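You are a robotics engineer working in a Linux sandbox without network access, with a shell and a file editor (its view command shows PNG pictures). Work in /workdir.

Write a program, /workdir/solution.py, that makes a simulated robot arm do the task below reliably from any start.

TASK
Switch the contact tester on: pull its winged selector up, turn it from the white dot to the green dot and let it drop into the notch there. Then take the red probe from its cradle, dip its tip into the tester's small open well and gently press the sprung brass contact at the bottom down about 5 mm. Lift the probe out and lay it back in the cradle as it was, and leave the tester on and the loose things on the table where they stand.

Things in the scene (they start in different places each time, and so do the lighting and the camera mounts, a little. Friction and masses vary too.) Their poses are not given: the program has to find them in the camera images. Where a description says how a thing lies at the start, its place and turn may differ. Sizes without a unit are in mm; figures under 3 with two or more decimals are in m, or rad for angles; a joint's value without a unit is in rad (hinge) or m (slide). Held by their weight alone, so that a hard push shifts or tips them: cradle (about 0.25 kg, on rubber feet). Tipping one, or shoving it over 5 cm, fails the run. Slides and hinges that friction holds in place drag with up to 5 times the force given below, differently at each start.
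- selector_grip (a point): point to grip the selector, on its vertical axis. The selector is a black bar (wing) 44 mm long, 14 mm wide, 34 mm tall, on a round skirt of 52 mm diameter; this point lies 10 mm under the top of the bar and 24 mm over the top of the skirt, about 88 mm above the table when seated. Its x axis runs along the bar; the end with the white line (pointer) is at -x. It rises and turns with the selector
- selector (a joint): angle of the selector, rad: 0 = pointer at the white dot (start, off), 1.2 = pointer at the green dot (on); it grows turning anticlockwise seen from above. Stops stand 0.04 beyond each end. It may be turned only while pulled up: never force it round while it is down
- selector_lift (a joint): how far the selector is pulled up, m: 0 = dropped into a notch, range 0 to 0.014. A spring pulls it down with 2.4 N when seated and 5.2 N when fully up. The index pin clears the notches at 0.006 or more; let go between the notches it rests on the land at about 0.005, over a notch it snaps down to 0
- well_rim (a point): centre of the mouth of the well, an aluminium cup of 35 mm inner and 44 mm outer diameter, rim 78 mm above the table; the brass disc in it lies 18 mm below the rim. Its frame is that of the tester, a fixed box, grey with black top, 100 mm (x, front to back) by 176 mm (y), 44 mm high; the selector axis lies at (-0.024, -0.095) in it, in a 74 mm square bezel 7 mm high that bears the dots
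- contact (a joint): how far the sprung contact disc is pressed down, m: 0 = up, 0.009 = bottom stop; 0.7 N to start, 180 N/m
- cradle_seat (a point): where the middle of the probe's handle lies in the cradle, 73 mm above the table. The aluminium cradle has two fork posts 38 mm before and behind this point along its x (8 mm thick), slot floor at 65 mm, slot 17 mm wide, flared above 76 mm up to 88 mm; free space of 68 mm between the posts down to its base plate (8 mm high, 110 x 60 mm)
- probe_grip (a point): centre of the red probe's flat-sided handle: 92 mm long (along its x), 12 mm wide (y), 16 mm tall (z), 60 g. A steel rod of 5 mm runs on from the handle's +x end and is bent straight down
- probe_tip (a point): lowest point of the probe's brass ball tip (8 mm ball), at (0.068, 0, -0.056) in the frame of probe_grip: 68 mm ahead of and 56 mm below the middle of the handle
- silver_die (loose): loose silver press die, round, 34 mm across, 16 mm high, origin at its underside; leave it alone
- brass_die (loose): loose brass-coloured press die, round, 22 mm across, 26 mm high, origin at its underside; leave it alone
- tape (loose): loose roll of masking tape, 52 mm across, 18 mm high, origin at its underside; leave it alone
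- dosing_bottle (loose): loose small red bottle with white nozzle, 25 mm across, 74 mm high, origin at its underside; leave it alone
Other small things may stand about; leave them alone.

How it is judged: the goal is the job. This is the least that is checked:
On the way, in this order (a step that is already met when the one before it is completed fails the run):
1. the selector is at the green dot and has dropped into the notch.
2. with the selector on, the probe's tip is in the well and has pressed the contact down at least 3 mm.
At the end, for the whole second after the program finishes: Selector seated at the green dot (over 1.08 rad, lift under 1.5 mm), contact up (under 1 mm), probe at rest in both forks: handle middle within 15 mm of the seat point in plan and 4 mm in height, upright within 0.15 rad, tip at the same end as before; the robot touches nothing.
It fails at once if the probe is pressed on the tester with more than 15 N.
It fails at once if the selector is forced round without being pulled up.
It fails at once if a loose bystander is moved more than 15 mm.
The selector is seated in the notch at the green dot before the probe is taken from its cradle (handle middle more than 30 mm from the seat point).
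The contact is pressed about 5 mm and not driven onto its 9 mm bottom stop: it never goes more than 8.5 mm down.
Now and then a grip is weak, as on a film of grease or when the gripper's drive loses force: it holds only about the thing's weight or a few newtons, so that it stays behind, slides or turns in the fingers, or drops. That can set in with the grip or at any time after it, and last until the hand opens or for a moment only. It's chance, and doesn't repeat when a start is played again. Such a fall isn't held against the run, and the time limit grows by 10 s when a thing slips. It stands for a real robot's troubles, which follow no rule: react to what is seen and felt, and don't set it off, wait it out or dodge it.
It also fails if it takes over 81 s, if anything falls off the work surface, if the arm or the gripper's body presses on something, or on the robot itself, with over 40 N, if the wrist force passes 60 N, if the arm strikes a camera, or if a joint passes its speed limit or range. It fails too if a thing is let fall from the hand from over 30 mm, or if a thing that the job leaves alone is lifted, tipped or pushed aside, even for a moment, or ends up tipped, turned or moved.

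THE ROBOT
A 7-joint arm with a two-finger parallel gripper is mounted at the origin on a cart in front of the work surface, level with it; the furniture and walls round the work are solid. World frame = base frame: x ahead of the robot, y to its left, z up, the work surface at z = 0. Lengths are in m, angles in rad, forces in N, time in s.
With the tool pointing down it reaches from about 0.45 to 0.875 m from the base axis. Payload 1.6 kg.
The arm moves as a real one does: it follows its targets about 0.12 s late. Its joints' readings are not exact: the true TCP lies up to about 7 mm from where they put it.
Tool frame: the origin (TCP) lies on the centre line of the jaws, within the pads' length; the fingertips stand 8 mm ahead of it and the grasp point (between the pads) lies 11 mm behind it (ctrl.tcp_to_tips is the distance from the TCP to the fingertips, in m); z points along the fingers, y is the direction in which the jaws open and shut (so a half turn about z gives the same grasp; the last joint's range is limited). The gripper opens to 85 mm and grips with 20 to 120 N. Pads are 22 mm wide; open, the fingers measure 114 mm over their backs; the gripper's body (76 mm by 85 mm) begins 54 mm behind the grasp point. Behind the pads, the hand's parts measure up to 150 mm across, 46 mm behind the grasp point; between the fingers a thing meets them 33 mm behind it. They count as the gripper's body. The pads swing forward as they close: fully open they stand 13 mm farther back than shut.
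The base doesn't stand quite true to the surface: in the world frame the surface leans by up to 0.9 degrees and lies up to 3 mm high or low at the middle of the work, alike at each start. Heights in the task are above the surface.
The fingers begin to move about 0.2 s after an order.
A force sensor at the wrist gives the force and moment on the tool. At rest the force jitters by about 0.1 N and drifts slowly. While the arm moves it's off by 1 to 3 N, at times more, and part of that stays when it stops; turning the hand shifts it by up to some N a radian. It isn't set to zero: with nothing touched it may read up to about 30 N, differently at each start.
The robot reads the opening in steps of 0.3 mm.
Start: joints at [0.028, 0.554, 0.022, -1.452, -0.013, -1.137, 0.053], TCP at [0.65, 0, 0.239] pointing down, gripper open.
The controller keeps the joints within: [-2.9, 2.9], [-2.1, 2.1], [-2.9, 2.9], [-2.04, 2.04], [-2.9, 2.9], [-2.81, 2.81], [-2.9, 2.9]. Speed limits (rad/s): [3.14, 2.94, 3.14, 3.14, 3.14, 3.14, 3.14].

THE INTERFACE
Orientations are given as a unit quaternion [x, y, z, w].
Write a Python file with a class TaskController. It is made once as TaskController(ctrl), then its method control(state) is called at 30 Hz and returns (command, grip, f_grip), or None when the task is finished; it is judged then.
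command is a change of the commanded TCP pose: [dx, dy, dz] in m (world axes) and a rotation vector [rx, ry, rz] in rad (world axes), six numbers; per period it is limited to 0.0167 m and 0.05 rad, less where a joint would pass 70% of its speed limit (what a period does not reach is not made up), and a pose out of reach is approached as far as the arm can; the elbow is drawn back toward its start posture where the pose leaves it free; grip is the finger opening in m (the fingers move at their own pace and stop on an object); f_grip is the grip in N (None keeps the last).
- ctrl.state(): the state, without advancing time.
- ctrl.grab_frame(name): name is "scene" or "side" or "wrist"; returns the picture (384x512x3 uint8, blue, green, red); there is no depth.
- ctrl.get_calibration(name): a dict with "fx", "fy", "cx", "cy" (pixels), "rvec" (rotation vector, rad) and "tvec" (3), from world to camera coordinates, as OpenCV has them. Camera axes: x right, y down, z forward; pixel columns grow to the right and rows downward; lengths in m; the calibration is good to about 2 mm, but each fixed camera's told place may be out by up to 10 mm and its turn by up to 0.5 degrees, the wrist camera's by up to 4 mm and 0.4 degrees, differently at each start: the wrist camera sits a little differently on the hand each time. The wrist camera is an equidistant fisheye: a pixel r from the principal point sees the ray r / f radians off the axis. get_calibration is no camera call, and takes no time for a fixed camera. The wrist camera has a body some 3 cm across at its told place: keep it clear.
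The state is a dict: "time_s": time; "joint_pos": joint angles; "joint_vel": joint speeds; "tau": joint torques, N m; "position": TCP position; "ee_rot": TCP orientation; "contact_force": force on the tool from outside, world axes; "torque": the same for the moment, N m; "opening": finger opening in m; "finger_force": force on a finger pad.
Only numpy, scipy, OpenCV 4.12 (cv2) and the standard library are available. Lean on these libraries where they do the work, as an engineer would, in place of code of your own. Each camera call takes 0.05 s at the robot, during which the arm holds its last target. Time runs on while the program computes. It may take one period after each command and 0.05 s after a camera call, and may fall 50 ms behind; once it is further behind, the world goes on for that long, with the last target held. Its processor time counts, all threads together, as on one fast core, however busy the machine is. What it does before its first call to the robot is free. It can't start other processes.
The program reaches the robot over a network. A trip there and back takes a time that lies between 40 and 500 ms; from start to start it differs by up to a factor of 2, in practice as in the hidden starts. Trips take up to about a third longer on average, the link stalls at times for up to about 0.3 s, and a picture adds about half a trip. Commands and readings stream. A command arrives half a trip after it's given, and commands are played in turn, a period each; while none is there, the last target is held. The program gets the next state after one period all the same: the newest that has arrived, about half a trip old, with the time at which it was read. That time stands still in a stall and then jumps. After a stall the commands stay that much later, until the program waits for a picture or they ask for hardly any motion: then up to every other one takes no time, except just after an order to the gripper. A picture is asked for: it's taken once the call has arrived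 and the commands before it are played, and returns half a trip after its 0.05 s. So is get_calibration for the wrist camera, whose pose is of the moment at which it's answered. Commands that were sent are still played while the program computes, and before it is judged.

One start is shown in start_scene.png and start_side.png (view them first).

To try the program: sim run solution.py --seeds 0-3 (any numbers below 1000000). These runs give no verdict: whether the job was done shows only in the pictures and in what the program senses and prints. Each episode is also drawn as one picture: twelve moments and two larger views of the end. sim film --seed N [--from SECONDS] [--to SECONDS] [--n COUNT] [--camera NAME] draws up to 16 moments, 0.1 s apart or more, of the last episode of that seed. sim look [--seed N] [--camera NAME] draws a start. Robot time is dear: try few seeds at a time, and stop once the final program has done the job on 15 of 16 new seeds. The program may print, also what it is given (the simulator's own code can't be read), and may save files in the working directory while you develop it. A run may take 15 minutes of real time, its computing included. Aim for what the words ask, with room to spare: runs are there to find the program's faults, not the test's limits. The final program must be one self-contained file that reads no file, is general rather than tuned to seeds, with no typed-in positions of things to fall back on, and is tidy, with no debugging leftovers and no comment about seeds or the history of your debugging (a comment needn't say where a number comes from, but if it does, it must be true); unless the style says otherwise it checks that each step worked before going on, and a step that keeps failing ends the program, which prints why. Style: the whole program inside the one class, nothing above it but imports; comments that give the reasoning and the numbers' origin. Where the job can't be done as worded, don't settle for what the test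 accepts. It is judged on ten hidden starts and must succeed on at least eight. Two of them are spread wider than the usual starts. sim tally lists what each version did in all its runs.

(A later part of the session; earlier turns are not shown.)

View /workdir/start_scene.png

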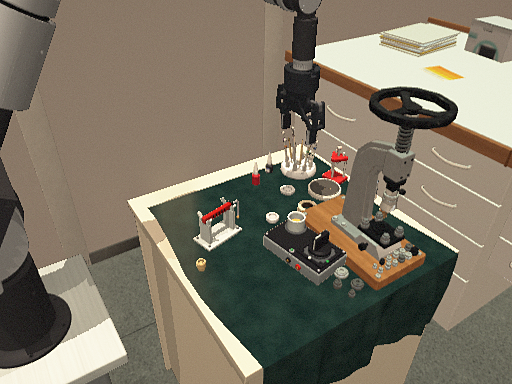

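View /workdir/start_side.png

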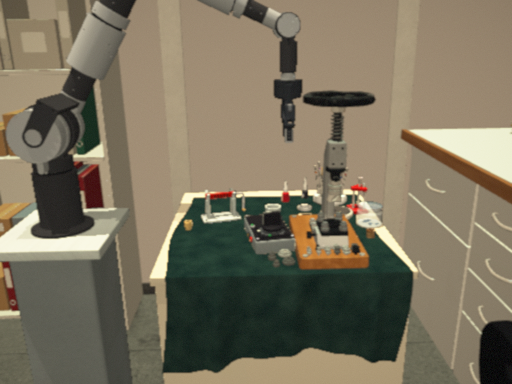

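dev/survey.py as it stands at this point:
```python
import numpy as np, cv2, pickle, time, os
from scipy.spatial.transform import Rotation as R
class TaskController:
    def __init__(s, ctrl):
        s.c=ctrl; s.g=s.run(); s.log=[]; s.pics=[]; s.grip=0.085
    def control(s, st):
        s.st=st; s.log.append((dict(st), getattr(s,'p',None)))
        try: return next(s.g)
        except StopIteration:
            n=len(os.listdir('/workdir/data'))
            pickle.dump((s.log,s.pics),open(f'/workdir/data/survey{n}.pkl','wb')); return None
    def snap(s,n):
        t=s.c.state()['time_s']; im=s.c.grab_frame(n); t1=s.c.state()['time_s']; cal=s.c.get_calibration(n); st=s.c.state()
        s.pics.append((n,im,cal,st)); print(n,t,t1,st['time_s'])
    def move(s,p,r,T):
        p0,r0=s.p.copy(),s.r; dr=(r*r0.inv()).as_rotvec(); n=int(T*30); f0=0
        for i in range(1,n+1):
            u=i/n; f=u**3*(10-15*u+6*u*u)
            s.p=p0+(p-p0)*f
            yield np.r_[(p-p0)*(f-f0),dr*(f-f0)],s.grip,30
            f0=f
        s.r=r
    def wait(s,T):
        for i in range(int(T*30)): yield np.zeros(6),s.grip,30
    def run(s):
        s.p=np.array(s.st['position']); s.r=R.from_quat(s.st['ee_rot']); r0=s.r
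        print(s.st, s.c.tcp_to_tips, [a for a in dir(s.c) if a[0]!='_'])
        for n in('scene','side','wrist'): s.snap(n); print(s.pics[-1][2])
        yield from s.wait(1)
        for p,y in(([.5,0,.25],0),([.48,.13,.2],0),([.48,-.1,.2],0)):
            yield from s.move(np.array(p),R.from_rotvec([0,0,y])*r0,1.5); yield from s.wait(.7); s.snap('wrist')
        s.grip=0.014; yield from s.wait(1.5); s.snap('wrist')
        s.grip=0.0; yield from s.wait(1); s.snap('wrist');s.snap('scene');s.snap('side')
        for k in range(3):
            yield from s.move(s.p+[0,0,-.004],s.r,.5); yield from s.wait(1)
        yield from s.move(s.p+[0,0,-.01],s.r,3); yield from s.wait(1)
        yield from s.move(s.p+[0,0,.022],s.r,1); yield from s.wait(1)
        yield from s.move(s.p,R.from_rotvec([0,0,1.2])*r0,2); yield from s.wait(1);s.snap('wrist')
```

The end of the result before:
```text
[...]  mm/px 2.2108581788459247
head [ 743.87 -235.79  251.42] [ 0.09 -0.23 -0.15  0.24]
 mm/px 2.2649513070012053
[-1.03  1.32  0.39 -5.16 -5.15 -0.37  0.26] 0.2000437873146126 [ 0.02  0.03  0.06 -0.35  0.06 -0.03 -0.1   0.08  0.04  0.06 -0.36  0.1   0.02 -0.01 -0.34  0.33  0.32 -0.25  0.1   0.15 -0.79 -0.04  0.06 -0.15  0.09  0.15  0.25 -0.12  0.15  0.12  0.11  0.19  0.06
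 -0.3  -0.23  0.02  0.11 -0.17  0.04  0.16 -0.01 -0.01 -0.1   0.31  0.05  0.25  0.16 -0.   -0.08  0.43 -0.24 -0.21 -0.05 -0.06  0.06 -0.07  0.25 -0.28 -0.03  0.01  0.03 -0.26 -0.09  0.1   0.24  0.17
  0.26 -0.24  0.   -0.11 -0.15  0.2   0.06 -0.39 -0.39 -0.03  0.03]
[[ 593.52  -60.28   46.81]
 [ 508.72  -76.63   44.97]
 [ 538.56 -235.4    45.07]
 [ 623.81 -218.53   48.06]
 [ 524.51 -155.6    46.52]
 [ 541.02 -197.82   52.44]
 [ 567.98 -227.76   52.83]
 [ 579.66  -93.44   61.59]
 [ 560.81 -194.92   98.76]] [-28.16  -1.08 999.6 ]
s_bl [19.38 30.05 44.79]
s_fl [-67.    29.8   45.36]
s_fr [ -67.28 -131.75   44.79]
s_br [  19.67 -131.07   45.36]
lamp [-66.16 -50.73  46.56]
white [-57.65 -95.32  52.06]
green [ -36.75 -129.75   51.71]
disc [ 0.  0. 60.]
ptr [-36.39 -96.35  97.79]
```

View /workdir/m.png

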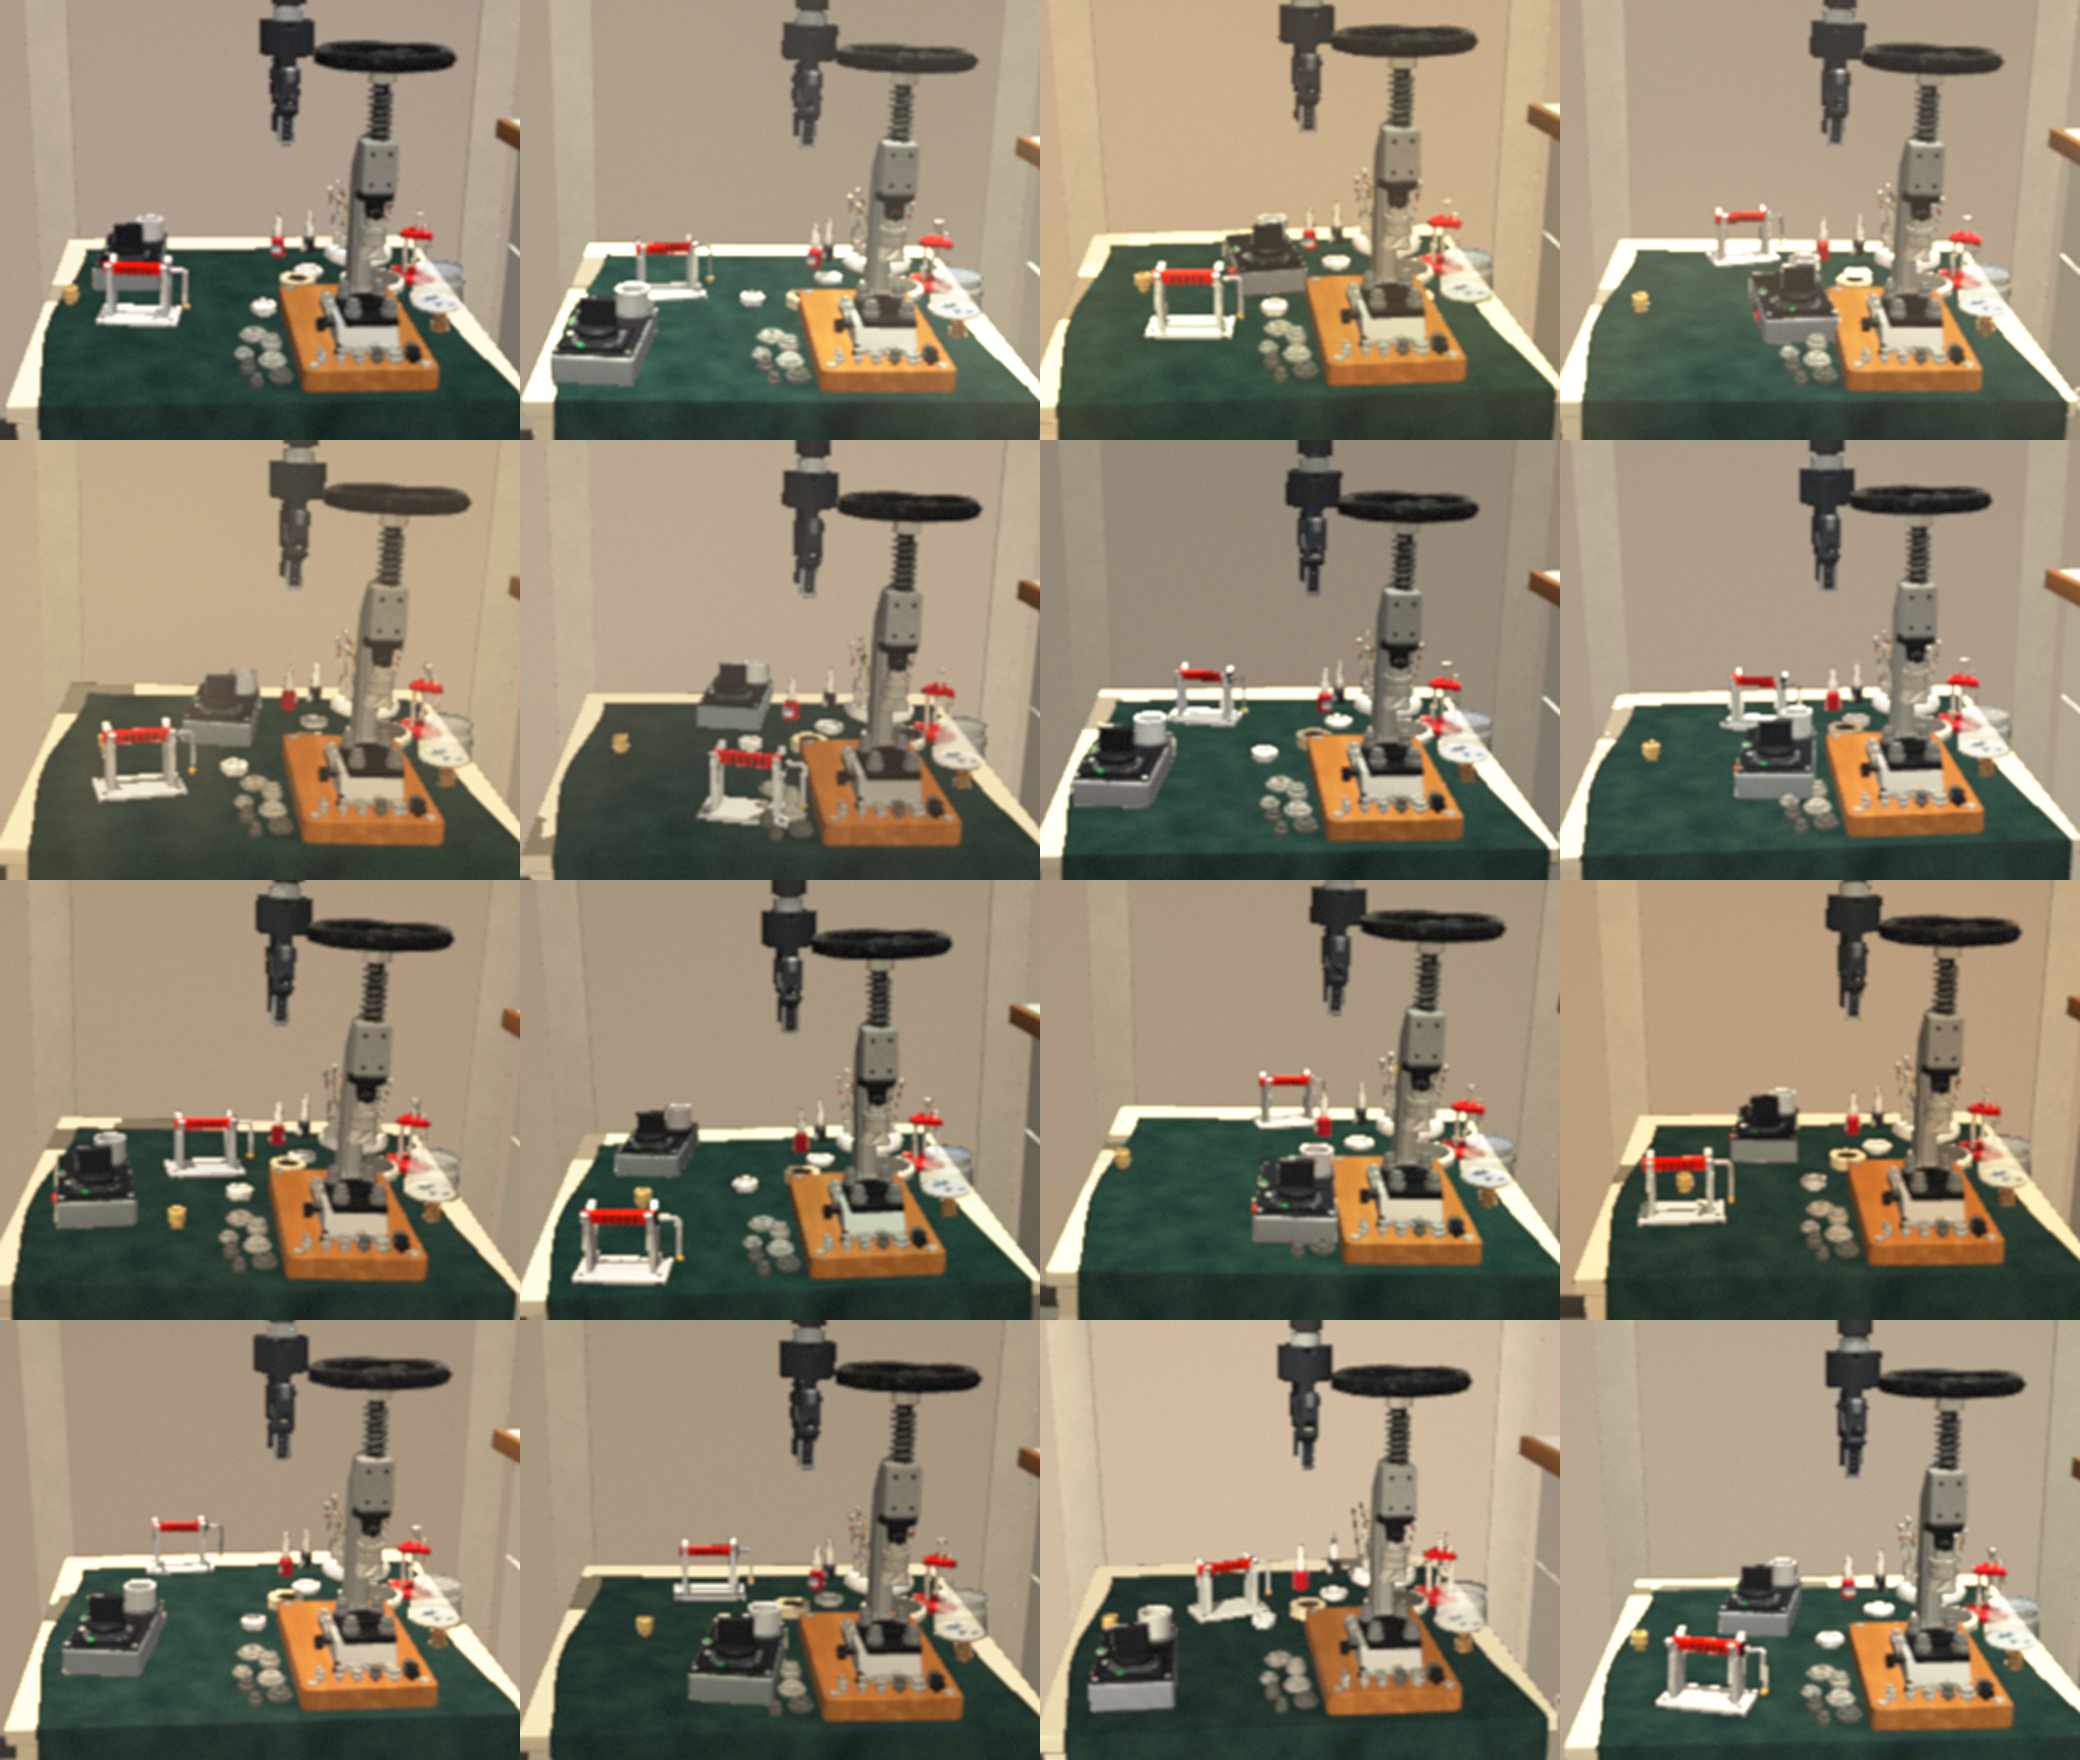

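```bash
cd /workdir; cat > dev/k.py <<'E'
import pickle,numpy as np,itertools
from scipy.spatial.transform import Rotation as R
from scipy.optimize import least_squares
np.set_printoptions(precision=4,suppress=True,linewidth=200)
log,pics=pickle.load(open('data/survey0.pkl','rb'))
Q=np.array([s['joint_pos'] for s,_ in log]);P=np.array([s['position'] for s,_ in log]);Rr=R.from_quat([s['ee_rot'] for s,_ in log])
print(Q[::40],P[::40])
def chain(Q,sg):
    r=R.identity(len(Q)); out=[]
    for j in range(7):
        r=r*R.from_rotvec(np.outer(Q[:,j]*sg[j],[0,0,1] if j%2==0 else [0,1,0])); out.append(r)
    return out
best=min(((((d:=chain(Q[::20],sg)[-1].inv()*Rr[::20])*d[0].inv()).magnitude().max()),sg) for sg in itertools.product([1,-1],repeat=7)); print(best)
c=chain(Q,best[1]); print((c[-1].inv()*Rr)[0].as_rotvec())
A=np.stack([np.tile([0,0,1.],(len(Q),1))]+[c[j].apply(v) for j,v in((2,[0,0,1]),(2,[1,0,0]),(4,[0,0,1]),(3,[1,0,0]),(6,[0,0,1]),(0,[1,0,0]))],-1).reshape(-1,7)
for cols in([0,1,3,5],[0,1,2,3,4,5],list(range(7))):
    x=np.linalg.lstsq(A[:,cols],P.ravel(),rcond=None)[0]; print(x,np.abs(A[:,cols]@x-P.ravel()).max())
E
python3 dev/k.py
```

```text
[[ 0.0282  0.5537  0.0225 -1.4525 -0.0129 -1.1366  0.0528]
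 [ 0.0282  0.5526  0.0225 -1.4536 -0.0129 -1.1363  0.0528]
 [ 0.0978  0.299  -0.0533 -1.8273  0.0184 -1.0157  0.0372]
 [ 0.1752  0.3068 -0.0529 -1.8579  0.0204 -0.977   0.1148]
 [ 0.3521  0.3507 -0.0412 -1.898   0.0178 -0.8938  0.3024]
 [ 0.0347  0.3454 -0.1294 -1.9136  0.056  -0.8846 -0.121 ]
 [-0.0396  0.3596 -0.1384 -1.8942  0.0624 -0.8919 -0.2085]
 [-0.0395  0.3596 -0.1384 -1.8943  0.0625 -0.8919 -0.2085]
 [-0.0399  0.364  -0.1384 -1.8965  0.0633 -0.8851 -0.2092]
 [-0.0401  0.3653 -0.1385 -1.8995  0.0639 -0.88   -0.2098]
 [-0.0406  0.3703 -0.1377 -1.9027  0.0648 -0.8729 -0.2106]
 [-0.0411  0.3759 -0.1372 -1.9069  0.066  -0.8634 -0.2117]
 [-0.0411  0.3798 -0.1372 -1.91    0.0671 -0.8562 -0.2126]
 [-0.0422  0.389  -0.1363 -1.9165  0.0692 -0.8406 -0.2145]
 [-0.0423  0.3895 -0.1362 -1.9169  0.0693 -0.8397 -0.2146]
 [-0.0391  0.3598 -0.139  -1.8942  0.0627 -0.8919 -0.2087]
 [-0.0582  0.354  -0.1133 -1.8981  0.0498 -0.892  -0.3261]
 [-0.1941  0.3216  0.0569 -1.9337 -0.0237 -0.8863 -1.3181]] [[ 0.6495  0.0001  0.2389]
 [ 0.6491  0.      0.2392]
 [ 0.501  -0.0001  0.2505]
 [ 0.4947  0.0385  0.2358]
 [ 0.4802  0.1297  0.2002]
 [ 0.4802 -0.0608  0.2007]
 [ 0.4805 -0.1     0.2004]
 [ 0.4805 -0.1     0.2004]
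 [ 0.4809 -0.1002  0.1975]
 [ 0.4805 -0.1003  0.1959]
 [ 0.4805 -0.1001  0.1924]
 [ 0.4805 -0.1     0.1883]
 [ 0.4805 -0.1     0.1854]
 [ 0.4805 -0.1001  0.1788]
 [ 0.4805 -0.1     0.1784]
 [ 0.4805 -0.1     0.2004]
 [ 0.481  -0.0997  0.2009]
 [ 0.4809 -0.1     0.2011]]
(np.float64(3.9157219499391943e-16), (1, 1, 1, -1, 1, -1, 1))
[-0.      0.      3.1414]
[-4.1195  0.3323  0.4882 -4.3121] 0.038499183961210395
[-3.0568  0.3041  0.0984  0.5075  0.1579 -3.4472] 0.040459217938742034
[ 0.7997  0.5018  0.1118  0.508   0.0426  0.6787 -0.1554] 0.04008570859722661
```

```bash
cd /workdir; cat >> dev/k.py <<'E'
print('general')
A=np.stack([np.tile([0,0,1.],(len(Q),1))]+[c[j].apply(v) for j in range(7) for v in np.eye(3)],-1).reshape(-1,22)
nm=['base']+[f'{j}{a}' for j in range(7) for a in 'xyz']
cols=[nm.index(k) for k in 'base 0x 0y 1x 2x 2y 2z 3x 4x 4y 4z 5x 6x 6y 6z'.split()]
x=np.linalg.lstsq(A[:,cols],P.ravel(),rcond=None)[0]; print(dict(zip([nm[k] for k in cols],x.round(4))),np.abs(A[:,cols]@x-P.ravel()).max())
E
python3 dev/k.py | tail -2
```

```text
general
{'base': np.float64(0.281), '0x': np.float64(-0.0), '0y': np.float64(0.0827), '1x': np.float64(0.0), '2x': np.float64(-0.0), '2y': np.float64(-0.0644), '2z': np.float64(0.5116), '3x': np.float64(-0.0), '4x': np.float64(0.0), '4y': np.float64(-0.0459), '4z': np.float64(0.4172), '5x': np.float64(-0.0), '6x': np.float64(-0.0), '6y': np.float64(0.0), '6z': np.float64(0.3005)} 6.661338147750939e-16
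```

```bash
cd /workdir; python3 - <<'E'
s=open('dev/survey.py').read()
s=s[:s.index('    def run(s):')]+'''    def run(s):
        s.p=np.array(s.st['position']); s.r=R.from_quat(s.st['ee_rot']); r0=s.r
        for p,y,T,pic in(([.50,0,.30],0,1.4,1),([.44,-.12,.2],0,1.2,1),([.43,-.15,.13],0,1,1),([.43,-.15,.13],1.2,1.2,1),([.39,-.12,.13],0,1.2,1),([.38,0,.13],0,1.2,0),([.45,.12,.2],0,1.2,1),([.52,.12,.17],0,1,1)):
            yield from s.move(np.array(p),R.from_rotvec([0,0,y])*r0,T); yield from s.wait(.6)
            if pic: s.snap('wrist')
            print(p,np.round((s.st['position']-s.p)*1000,1),np.round((R.from_quat(s.st['ee_rot'])*s.r.inv()).as_rotvec(),3),np.round(s.st['joint_pos'],3),np.round(s.st['contact_force'],1))
'''
open('dev/survey2.py','w').write(s)
E
sim run dev/survey2.py --seeds 14
```

```text
seed 14: ran (17.45 s)
  peaks (forces smoothed over 0.04 s; joint_speed as a share of its limit): {'wrist_N': 0.71, 'joint_speed': 0.45}
  printed:
    wrist 1.9583 2.15 2.2417
    [0.5, 0, 0.3] [ 0.3 -0.1  0.3] [-0.    -0.001 -0.   ] [ 0.098  0.25  -0.053 -1.758  0.014 -1.134  0.041] [ 5.6  4.  -2.8]
    wrist 4.0417 4.2333 4.325
    [0.44, -0.12, 0.2] [0.6 0.3 0.5] [-0.    -0.001  0.001] [-0.08   0.306 -0.152 -1.975  0.06  -0.865 -0.264] [ 5.7  4.6 -2.4]
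    wrist 5.925 6.1167 6.2083
    [0.43, -0.15, 0.13] [ 0.6 -0.   0.4] [-0.    -0.001  0.   ] [-0.097  0.436 -0.226 -2.023  0.148 -0.697 -0.416] [ 5.6  4.2 -2.5]
    wrist 8.0083 8.2 8.2833
    [0.43, -0.15, 0.13] [ 0.4 -0.   0.4] [ 0.001 -0.    -0.096] [-0.133  0.424 -0.179 -2.034  0.115 -0.693 -1.489] [ 5.6  4.6 -2.3]
    wrist 10.0833 10.275 10.3583
    [0.39, -0.12, 0.13] [ 0.6 -0.2  0.6] [-0.    -0.002 -0.   ] [ 0.303  0.548 -0.703 -2.036  0.524 -0.739 -0.726] [ 5.7  4.2 -2.5]
    [0.38, 0, 0.13] [ 0.5 -0.1  0.5] [ 0.    -0.001 -0.   ] [ 0.816  0.794 -1.11  -2.038  0.923 -0.929 -0.808] [ 5.4  4.4 -2.7]
    wrist 13.9583 14.15 14.2333
    [0.45, 0.12, 0.2] [0.5 0.  0.5] [ 0.    -0.001  0.   ] [ 1.004  0.728 -1.06  -1.786  0.722 -1.073 -0.321] [ 5.6  4.3 -2.4]
    wrist 15.8333 16.0167 16.1083
    [0.52, 0.12, 0.17] [0.5 0.2 0.6] [ 0.    -0.001  0.   ] [ 0.72   0.65  -0.663 -1.702  0.474 -0.955 -0.124] [ 5.4  4.2 -2.2]
seed 14 drawn, picture: /workdir/pics/film_2_14.png
1 run
```

```bash
cd /workdir; python3 -c "
import pickle,numpy as np,cv2
log,pics=pickle.load(open('data/survey1.pkl','rb'))
W=[cv2.resize(p[1],None,fx=1.4,fy=1.4,interpolation=cv2.INTER_CUBIC) for p in pics]; W+=[W[0]*0]*2
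cv2.imwrite('m.png',np.vstack([np.hstack(W[k:k+3]) for k in (0,3,6)]))
from scipy.spatial.transform import Rotation as R
for n,im,cal,st in pics[:2]:
    Rc=R.from_rotvec(cal['rvec']).inv(); C=-Rc.apply(cal['tvec']);Rt=R.from_quat(st['ee_rot']); print(cal,Rt.inv().apply(C-st['position']),(Rt.inv()*Rc).as_euler('xyz',degrees=True))
"
```

View /workdir/m.png

```text
{'fx': 349.060237266512, 'fy': 349.060237266512, 'cx': 259.3483593787247, 'cy': 189.6988983655149, 'rvec': array([-2.07149605,  2.0702798 ,  0.29179258]), 'tvec': array([-0.01599549,  0.42706905,  0.57700418])} [ 0.06996127  0.01539207 -0.13592688] [-1.60493275e+01  2.68678197e-02  8.99639148e+01]
{'fx': 349.060237266512, 'fy': 349.060237266512, 'cx': 259.3483593787247, 'cy': 189.6988983655149, 'rvec': array([-2.07180405,  2.07037598,  0.29137265]), 'tvec': array([-0.13594059,  0.39746729,  0.46428748])} [ 0.0699677   0.01539262 -0.13592403] [-1.60487872e+01  2.58152132e-02  8.99634261e+01]
```

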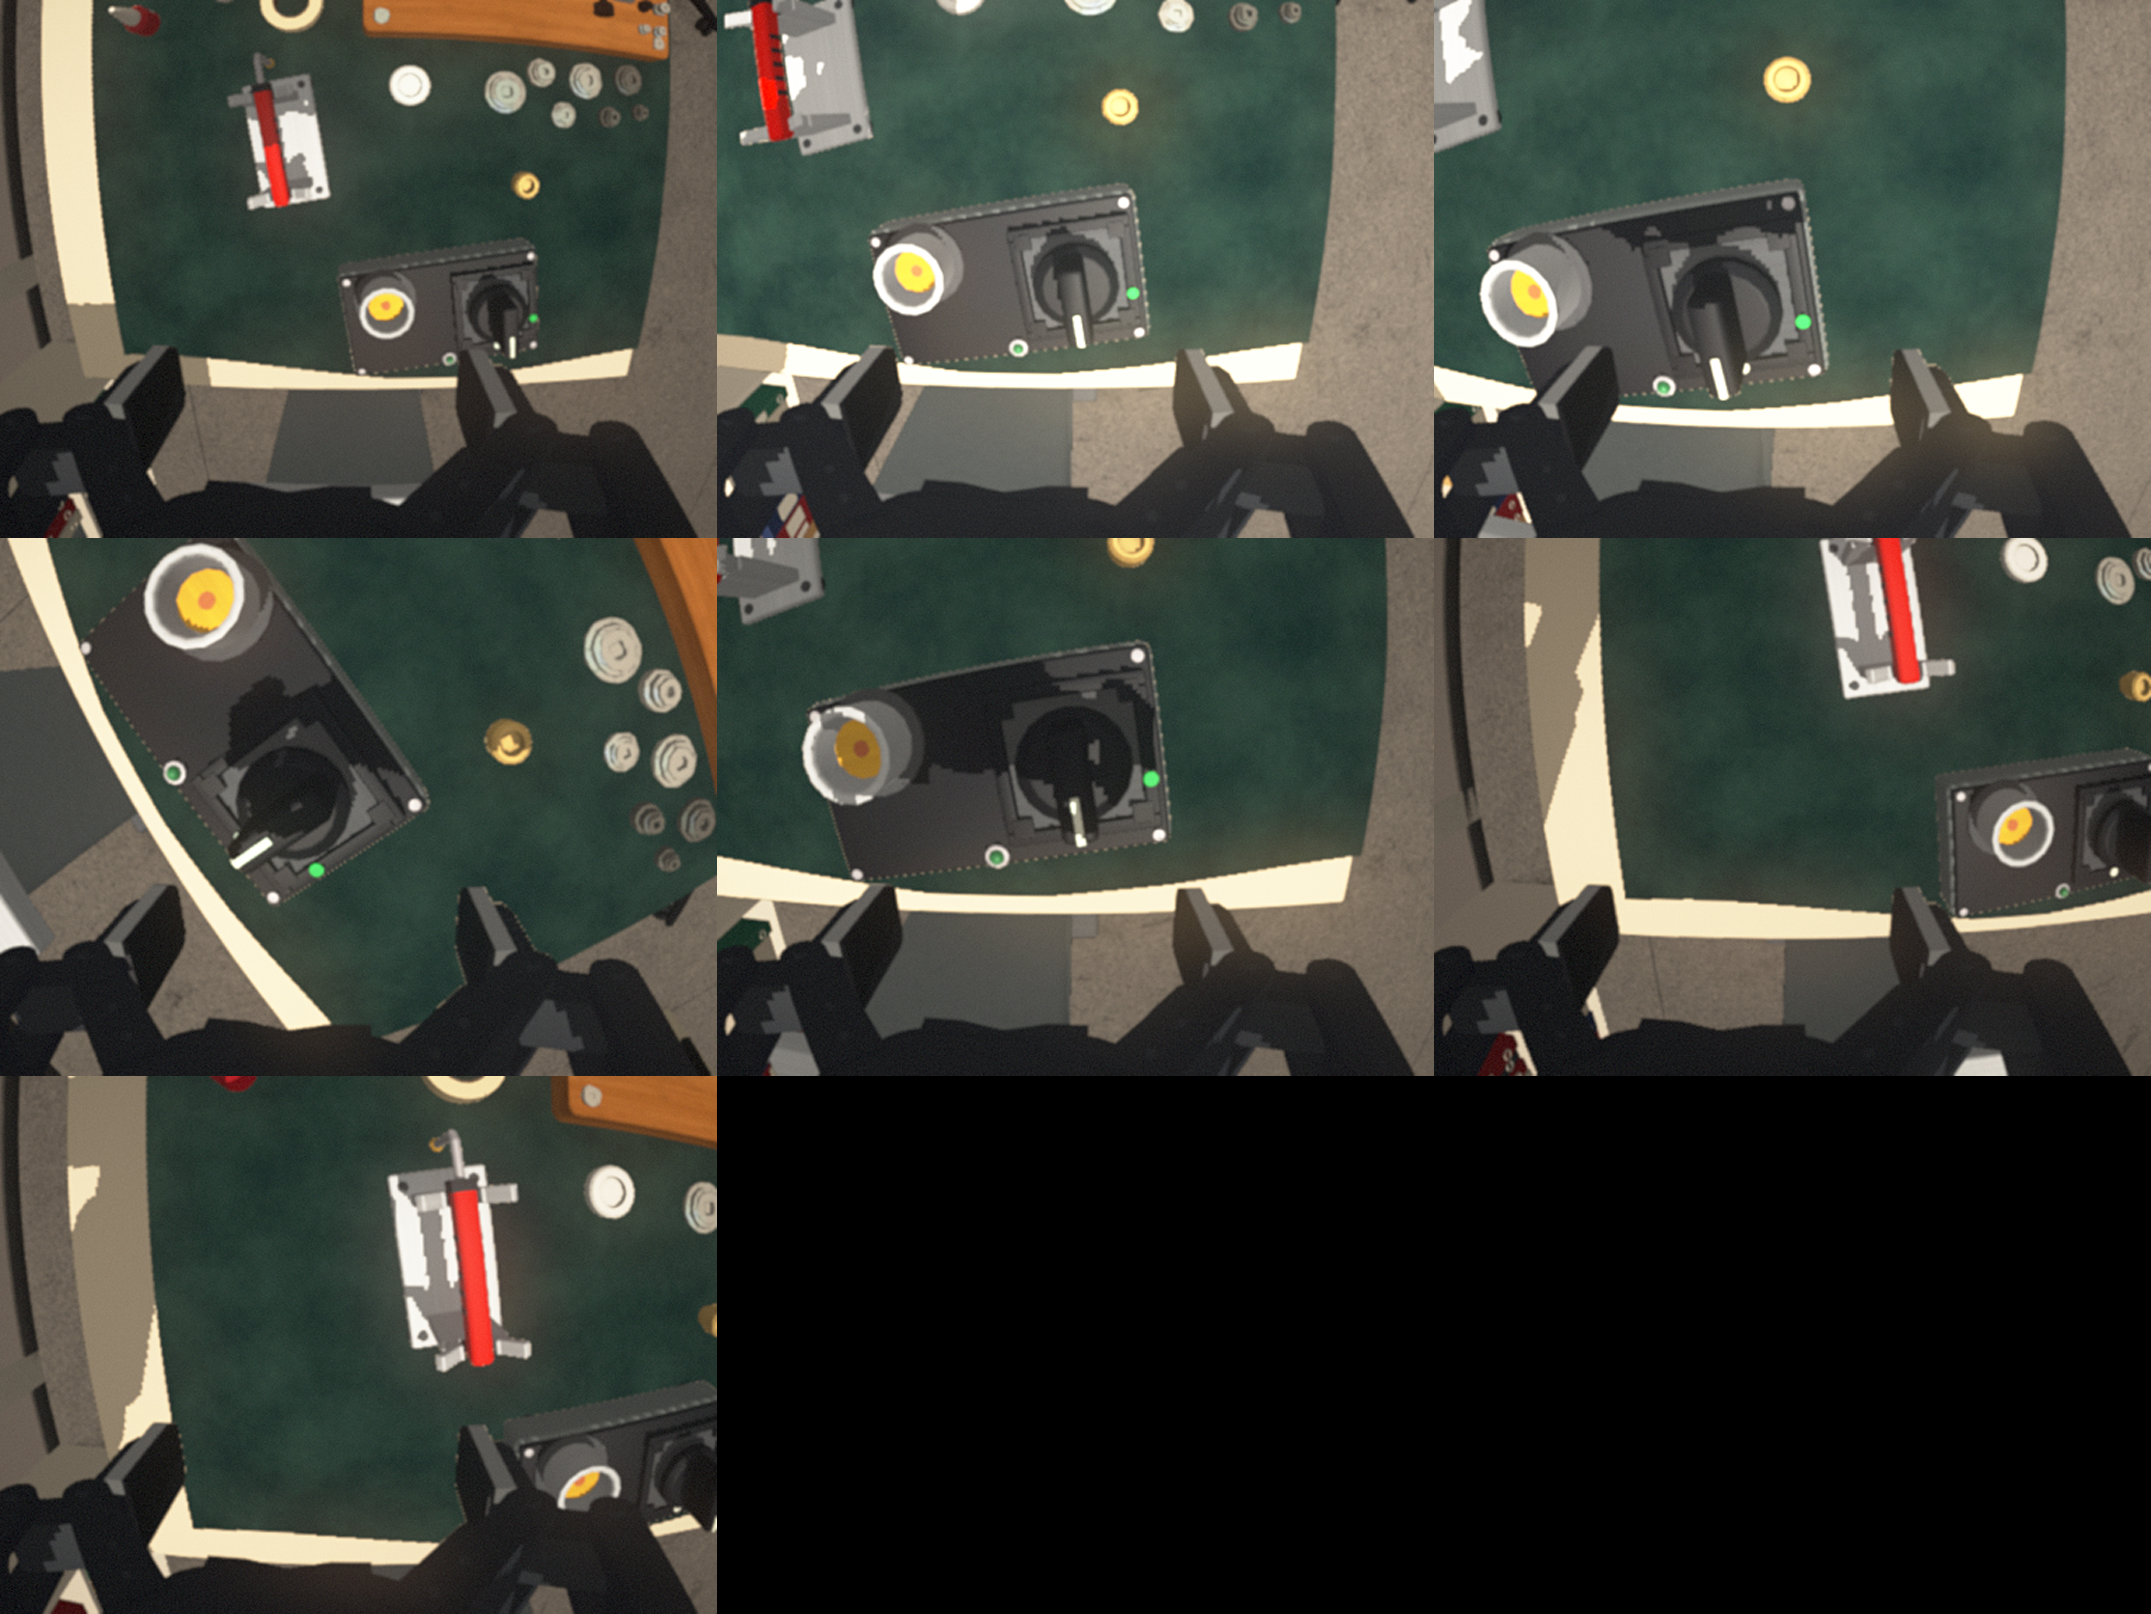

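```bash
cd /workdir; cat > dev/p1.py <<'E'
import itertools
from types import SimpleNamespace

import cv2
import numpy as np
from scipy.optimize import least_squares
from scipy.spatial import cKDTree
from scipy.spatial.transform import Rotation


class TaskController:
    FLIP = np.diag([1.0, -1.0, -1.0, 1.0])
    SELECTOR = np.array([-0.024, -0.095, 0.010])
    MARKS = {
        "screw_bl": ((0.0194, 0.030, -0.033), 0.003),
        "screw_fl": ((-0.0672, 0.030, -0.033), 0.003),
        "screw_fr": ((-0.0672, -0.1314, -0.033), 0.003),
        "screw_br": ((0.0194, -0.1314, -0.033), 0.003),
        "lamp": ((-0.0662, -0.0507, -0.0315), 0.006),
        "white": ((-0.0577, -0.095, -0.026), 0.0037),
        "green": ((-0.0367, -0.1295, -0.026), 0.0037),
        "disc": ((0.0, 0.0, -0.018), 0.004),
    }
    POINTER = np.array([-0.0124, 0.0, 0.010])

    @staticmethod
    def pose(shift=(0, 0, 0), turn=(0, 0, 0)):
        T = np.eye(4)
        T[:3, :3] = cv2.Rodrigues(np.array(turn, float))[0]
        T[:3, 3] = shift
        return T

    @staticmethod
    def apply(T, points):
        return np.asarray(points) @ T[:3, :3].T + T[:3, 3]

    def hand_of(self, state):
        return self.pose(state["position"], Rotation.from_quat(state["ee_rot"]).as_rotvec()) @ self.FLIP

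    def project(self, camera, points):
        local = self.apply(np.linalg.inv(camera), points).reshape(-1, 1, 3)
        return cv2.fisheye.projectPoints(local, np.zeros(3), np.zeros(3), self.K, np.zeros(4))[0].reshape(-1, 2)

    def cast(self, camera, pixels, height):
        flat = cv2.fisheye.undistortPoints(np.array(pixels, float).reshape(-1, 1, 2), self.K, np.zeros(4))
        rays = np.c_[flat.reshape(-1, 2), np.ones(len(flat))] @ camera[:3, :3].T
        return camera[:3, 3] + rays * ((height - camera[2, 3]) / rays[:, 2:])

    def search_tester(self, view):
        camera = view.hand @ self.mount
        light = view.image.max(axis=2)
        peaks = cv2.morphologyEx(light, cv2.MORPH_TOPHAT, cv2.getStructuringElement(cv2.MORPH_ELLIPSE, (15, 15)))
        peaks = cv2.GaussianBlur(peaks, (0, 0), 1.2)
        spots = np.argwhere((peaks == cv2.dilate(peaks, np.ones((7, 7)))) & (peaks > 35))[:, ::-1]
        model = np.array([p for name, (p, _) in self.MARKS.items() if name != "disc"])
        seen = [self.cast(camera, spots, 0.078 + z)[:, :2] @ [1, 1j] for z in model[:, 2]]
        flat = model[:, :2] @ [1, 1j]
        turns, origins = [], []
        for a, b in itertools.combinations(range(4), 2):
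            ratio = (seen[b][None, :] - seen[a][:, None]) / (flat[b] - flat[a])
            i, j = np.nonzero(np.abs(np.abs(ratio) - 1) < 0.04)
            turn = ratio[i, j] / np.abs(ratio[i, j])
            turns.append(turn)
            origins.append((seen[a][i] + seen[b][j] - turn * (flat[a] + flat[b])) / 2)
        turns, origins = np.concatenate(turns), np.concatenate(origins)
        score = np.zeros(len(turns))
        for mark, points in zip(flat, seen):
            due = origins + turns * mark
            gap = cKDTree(np.c_[points.real, points.imag]).query(np.c_[due.real, due.imag])[0]
            score += np.exp(-0.5 * (gap / 0.003) ** 2)
        blue, green, red = cv2.split(view.image.astype(np.float32))
        brass = cv2.blur(((blue < 0.55 * red) & (green > 0.5 * red) & (red > 60)).astype(np.float32), (9, 9))
        best = None
        for k in np.argsort(-score)[:200]:
            T = self.pose((origins[k].real, origins[k].imag, 0.078), (0, 0, np.angle(turns[k])))
            u, v = self.project(camera, self.apply(T, self.MARKS["disc"][0]))[0].round().astype(int)
            if 0 <= u < brass.shape[1] and 0 <= v < brass.shape[0] and brass[v, u] > 0.3:
                best = T
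                print('score', score[k], np.sort(score)[-8:].round(1), len(spots), len(score))
                break
        return best

    def blob(self, layer, guess, radius, reach, level=0.5):
        half = int(radius + reach + 4)
        u, v = np.round(guess).astype(int)
        if not (radius < u < layer.shape[1] - radius and radius < v < layer.shape[0] - radius):
            return None
        patch = cv2.getRectSubPix(layer, (2 * half + 1,) * 2, (float(u), float(v)))
        patch = cv2.resize(cv2.GaussianBlur(patch, (0, 0), 0.6), None, fx=4, fy=4, interpolation=cv2.INTER_CUBIC)
        return patch, np.array([u, v]) - half

    def spot(self, layer, guess, radius, reach):
        got = self.blob(layer, guess, radius, reach)
        if got is None:
            return None
        patch, corner = got
        found = []
        for level in np.linspace(np.percentile(patch, 20), patch.max(), 10)[2:-2]:
            for c in cv2.findContours((patch > level).astype(np.uint8), cv2.RETR_EXTERNAL, cv2.CHAIN_APPROX_NONE)[0]:
                m = cv2.moments(c)
                size = np.sqrt(m["m00"] / np.pi) / 4
                if not 0.65 * radius < size < 1.3 * radius + 0.5:
                    continue
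                centre = (np.array([m["m10"], m["m01"]]) / m["m00"] + 0.5) / 4 - 0.5 + corner
                if size > 0.8 * cv2.minEnclosingCircle(c)[1] / 4 and np.linalg.norm(centre - guess) < reach:
                    found.append(centre)
        return np.median(found, axis=0) if len(found) >= 2 else None

    def find_marks(self, view, reach):
        camera = view.hand @ self.mount
        image = view.image.astype(np.float32)
        light = image.max(axis=2)
        copper = 255 * (image[..., 2] - image[..., 1]) / (image[..., 2] + 20)
        view.marks = {}
        for name, (point, radius) in self.MARKS.items():
            world = self.apply(self.tester, point)
            scale = self.K[0, 0] / np.linalg.norm(world - camera[:3, 3])
            pixel = self.spot(copper if name == "disc" else light, self.project(camera, world)[0], radius * scale, reach * scale)
            if pixel is not None:
                view.marks[name] = pixel

    def fit_tester(self, views):
        sets = []
        for view in views:
            away = np.linalg.norm(view.hand[:3, 3] - views[-1].hand[:3, 3])
            sets.append((view.hand, np.array([self.MARKS[n][0] for n in view.marks]), np.array(list(view.marks.values())), 0.3 + 4 * away))
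        start = self.tester

        def unpack(x):
            return start @ self.pose(x[:3], x[3:6]), self.told_mount @ self.pose(x[6:9], x[9:])

        def misfit(x):
            tester, mount = unpack(x)
            parts = [((self.project(hand @ mount, self.apply(tester, p)) - px) / s).ravel() for hand, p, px, s in sets]
            return np.concatenate(parts + [x[6:9] / 0.002, x[9:] / 0.004, tester[:2, 2] / 0.015, [(tester[2, 3] - 0.078) / 0.006]])

        fit = least_squares(misfit, np.zeros(12), loss="soft_l1", x_scale=0.001, ftol=1e-4)
        self.tester, self.mount = unpack(fit.x)
        return fit
E
cat > dev/t1.py <<'E'
import pickle,sys,time; sys.path.insert(0,'dev')
from p1 import *
np.set_printoptions(precision=2,suppress=True,linewidth=200)
out=[]
for f,order in(('survey0',[1,0,2,6,3]),('survey1',[0,1,5,4,3,2])):
    log,pics=pickle.load(open(f'data/{f}.pkl','rb')); W=[p for p in pics if p[0]=='wrist']
    c=TaskController(); cal=W[0][2]; c.K=np.array([[cal['fx'],0,cal['cx']],[0,cal['fy'],cal['cy']],[0,0,1]])
    c.mount=c.told_mount=np.linalg.inv(c.pose(cal['tvec'],cal['rvec'])@c.hand_of(W[0][3]))
    V=[SimpleNamespace(image=W[i][1],hand=c.hand_of(W[i][3])) for i in order]
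    t=time.time(); c.tester=c.search_tester(V[0]); print(time.time()-t)
    for k,v in enumerate(V):
        t=time.time(); c.find_marks(v,.006); t1=time.time(); r=c.fit_tester(V[:k+1]); print(list(v.marks),round(t1-t,3),round(time.time()-t1,3),c.tester[:3,3]*1000,c.tester[:2,2]*1000,r.x[6:]*1000,r.fun.std())
    for v in V:
        im=cv2.resize(v.image,None,fx=1.3,fy=1.3)
        for n,p in v.marks.items(): cv2.circle(im,tuple((p*1.3).astype(int)),9,(255,0,255),1)
        print({n:(c.project(v.hand@c.mount,c.apply(c.tester,c.MARKS[n][0]))[0]-p) for n,p in v.marks.items()})
E
python3 dev/t1.py
```

```text
score 5.412785378874248 [5.2 5.3 5.4 5.4 5.4 5.4 5.4 5.4] 462 22052
0.08101105690002441
['screw_bl', 'screw_fl', 'screw_fr', 'screw_br', 'lamp', 'white', 'disc'] 0.015 0.009 [576.23 -90.97  79.37] [-16.76  -5.95] [-0.   -0.04  0.14 -0.82  0.34  0.1 ] 0.36204941879027996
['screw_bl', 'screw_fl', 'screw_fr', 'screw_br', 'lamp', 'white', 'green', 'disc'] 0.014 0.007 [576.21 -90.97  79.86] [-17.72  -6.18] [-0.   -0.05  0.19 -0.02  0.06  1.53] 0.5570249867255682
['screw_bl', 'screw_fl', 'disc'] 0.011 0.015 [576.43 -90.53  79.24] [-17.3   -0.68] [ 0.   -0.04  0.13  0.43 -0.37  1.65] 0.3837430678770709
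['screw_bl', 'screw_fl', 'screw_fr', 'screw_br', 'lamp', 'white', 'disc'] 0.014 0.015 [579.43 -93.43  79.26] [-20.51  -0.2 ] [ 2.01 -1.95 -0.26  3.43  2.1   0.84] 0.4673541255013312
['screw_bl', 'screw_fl', 'screw_fr', 'screw_br', 'lamp', 'white', 'green', 'disc'] 0.015 0.022 [579.23 -93.58  79.46] [-22.29  -0.44] [ 1.39 -1.51 -0.19  4.08  4.08  0.54] 0.5229183865435316
{'screw_bl': array([0.11, 0.  ]), 'screw_fl': array([ 0.14, -0.09]), 'screw_fr': array([ 0.25, -0.11]), 'screw_br': array([0.07, 0.14]), 'lamp': array([0.27, 0.14]), 'white': array([0.06, 0.2 ]), 'disc': array([-0.01,  0.05])}
{'screw_bl': array([-0.11, -0.22]), 'screw_fl': array([-0.05, -0.15]), 'screw_fr': array([-0.63, -0.21]), 'screw_br': array([ 0.06, -0.33]), 'lamp': array([ 0.29, -0.1 ]), 'white': array([ 0.4 , -0.16]), 'green': array([0.17, 0.07]), 'disc': array([-0.22, -0.19])}
{'screw_bl': array([0.51, 0.19]), 'screw_fl': array([ 0.42, -0.02]), 'disc': array([-0.28,  0.23])}
{'screw_bl': array([0.03, 0.16]), 'screw_fl': array([-0.62, -0.05]), 'screw_fr': array([ 0.2 , -0.13]), 'screw_br': array([-0.18,  0.08]), 'lamp': array([0.2, 0.1]), 'white': array([-0.02, -0.04]), 'disc': array([ 0.07, -0.15])}
{'screw_bl': array([0.02, 0.08]), 'screw_fl': array([ 0.  , -0.09]), 'screw_fr': array([-0.05, -0.09]), 'screw_br': array([0.13, 0.24]), 'lamp': array([0.11, 0.11]), 'white': array([-0.58,  0.14]), 'green': array([ 0.15, -0.27]), 'disc': array([-0.16, -0.11])}
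score 6.315740718541722 [6.1 6.1 6.1 6.1 6.2 6.2 6.3 6.3] 455 26996
0.08679366111755371
['screw_bl', 'screw_fr', 'screw_br', 'lamp', 'white', 'green', 'disc'] 0.014 0.008 [426.58 -34.09  75.81] [-10.9   -6.52] [ 0.    0.06 -0.22 -0.77  0.43  0.12] 0.6594324639178619
['screw_bl', 'screw_fr', 'screw_br', 'lamp', 'green', 'disc'] 0.014 0.011 [426.89 -36.24  76.55] [-10.63  -3.74] [-0.    0.04 -0.15 -0.75  5.41 -0.68] 0.39087415708993617
['screw_bl', 'screw_fl', 'lamp', 'white', 'disc'] 0.014 0.014 [425.84 -34.57  74.82] [-11.21 -10.19] [-0.    0.09 -0.32 -0.89  1.37 -1.41] 0.4896424857030975
['screw_fl', 'screw_fr', 'screw_br', 'lamp', 'green', 'disc'] 0.015 0.014 [426.24 -34.67  76.21] [-9.06 -0.29] [-0.    0.06 -0.19 -2.16  2.2  -1.2 ] 0.42304598581745667
['screw_fr', 'screw_br', 'lamp', 'green', 'disc'] 0.014 0.017 [429.3  -33.12  76.11] [-11.18   2.94] [-1.57 -2.77 -0.73 -1.7   2.5  -0.9 ] 0.4729374887239769
['screw_bl', 'screw_fr', 'screw_br', 'lamp', 'green', 'disc'] 0.016 0.032 [429.28 -33.37  76.51] [-12.55  -0.43] [-1.68 -2.53 -0.66 -0.96  3.34 -1.36] 0.554976843523444
{'screw_bl': array([-0.11,  0.14]), 'screw_fr': array([0.3 , 0.21]), 'screw_br': array([0.25, 0.03]), 'lamp': array([0.16, 0.28]), 'white': array([ 1.07, -0.04]), 'green': array([0.21, 0.29]), 'disc': array([-0.19,  0.08])}
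{'screw_bl': array([-0.28,  0.12]), 'screw_fr': array([-0.24, -0.05]), 'screw_br': array([-0.48, -0.04]), 'lamp': array([-0.53,  0.22]), 'green': array([-0.62,  0.13]), 'disc': array([-0.51,  0.1 ])}
{'screw_bl': array([ 1. , -0.5]), 'screw_fl': array([ 1.02, -0.12]), 'lamp': array([1.52, 0.17]), 'white': array([1.47, 0.55]), 'disc': array([ 0.62, -0.23])}
{'screw_fl': array([-0.28, -0.12]), 'screw_fr': array([ 0.5 , -0.21]), 'screw_br': array([ 0.46, -0.33]), 'lamp': array([-0.02, -0.11]), 'green': array([ 0.11, -0.23]), 'disc': array([-0.15, -0.23])}
{'screw_fr': array([ 0.27, -0.05]), 'screw_br': array([-0.18, -0.04]), 'lamp': array([-0.02,  0.07]), 'green': array([ 0.03, -0.05]), 'disc': array([-0.06,  0.04])}
{'screw_bl': array([0.44, 0.03]), 'screw_fr': array([-0.01, -0.2 ]), 'screw_br': array([0.23, 0.29]), 'lamp': array([-0.14,  0.07]), 'green': array([-0.43,  0.15]), 'disc': array([0.09, 0.01])}
```

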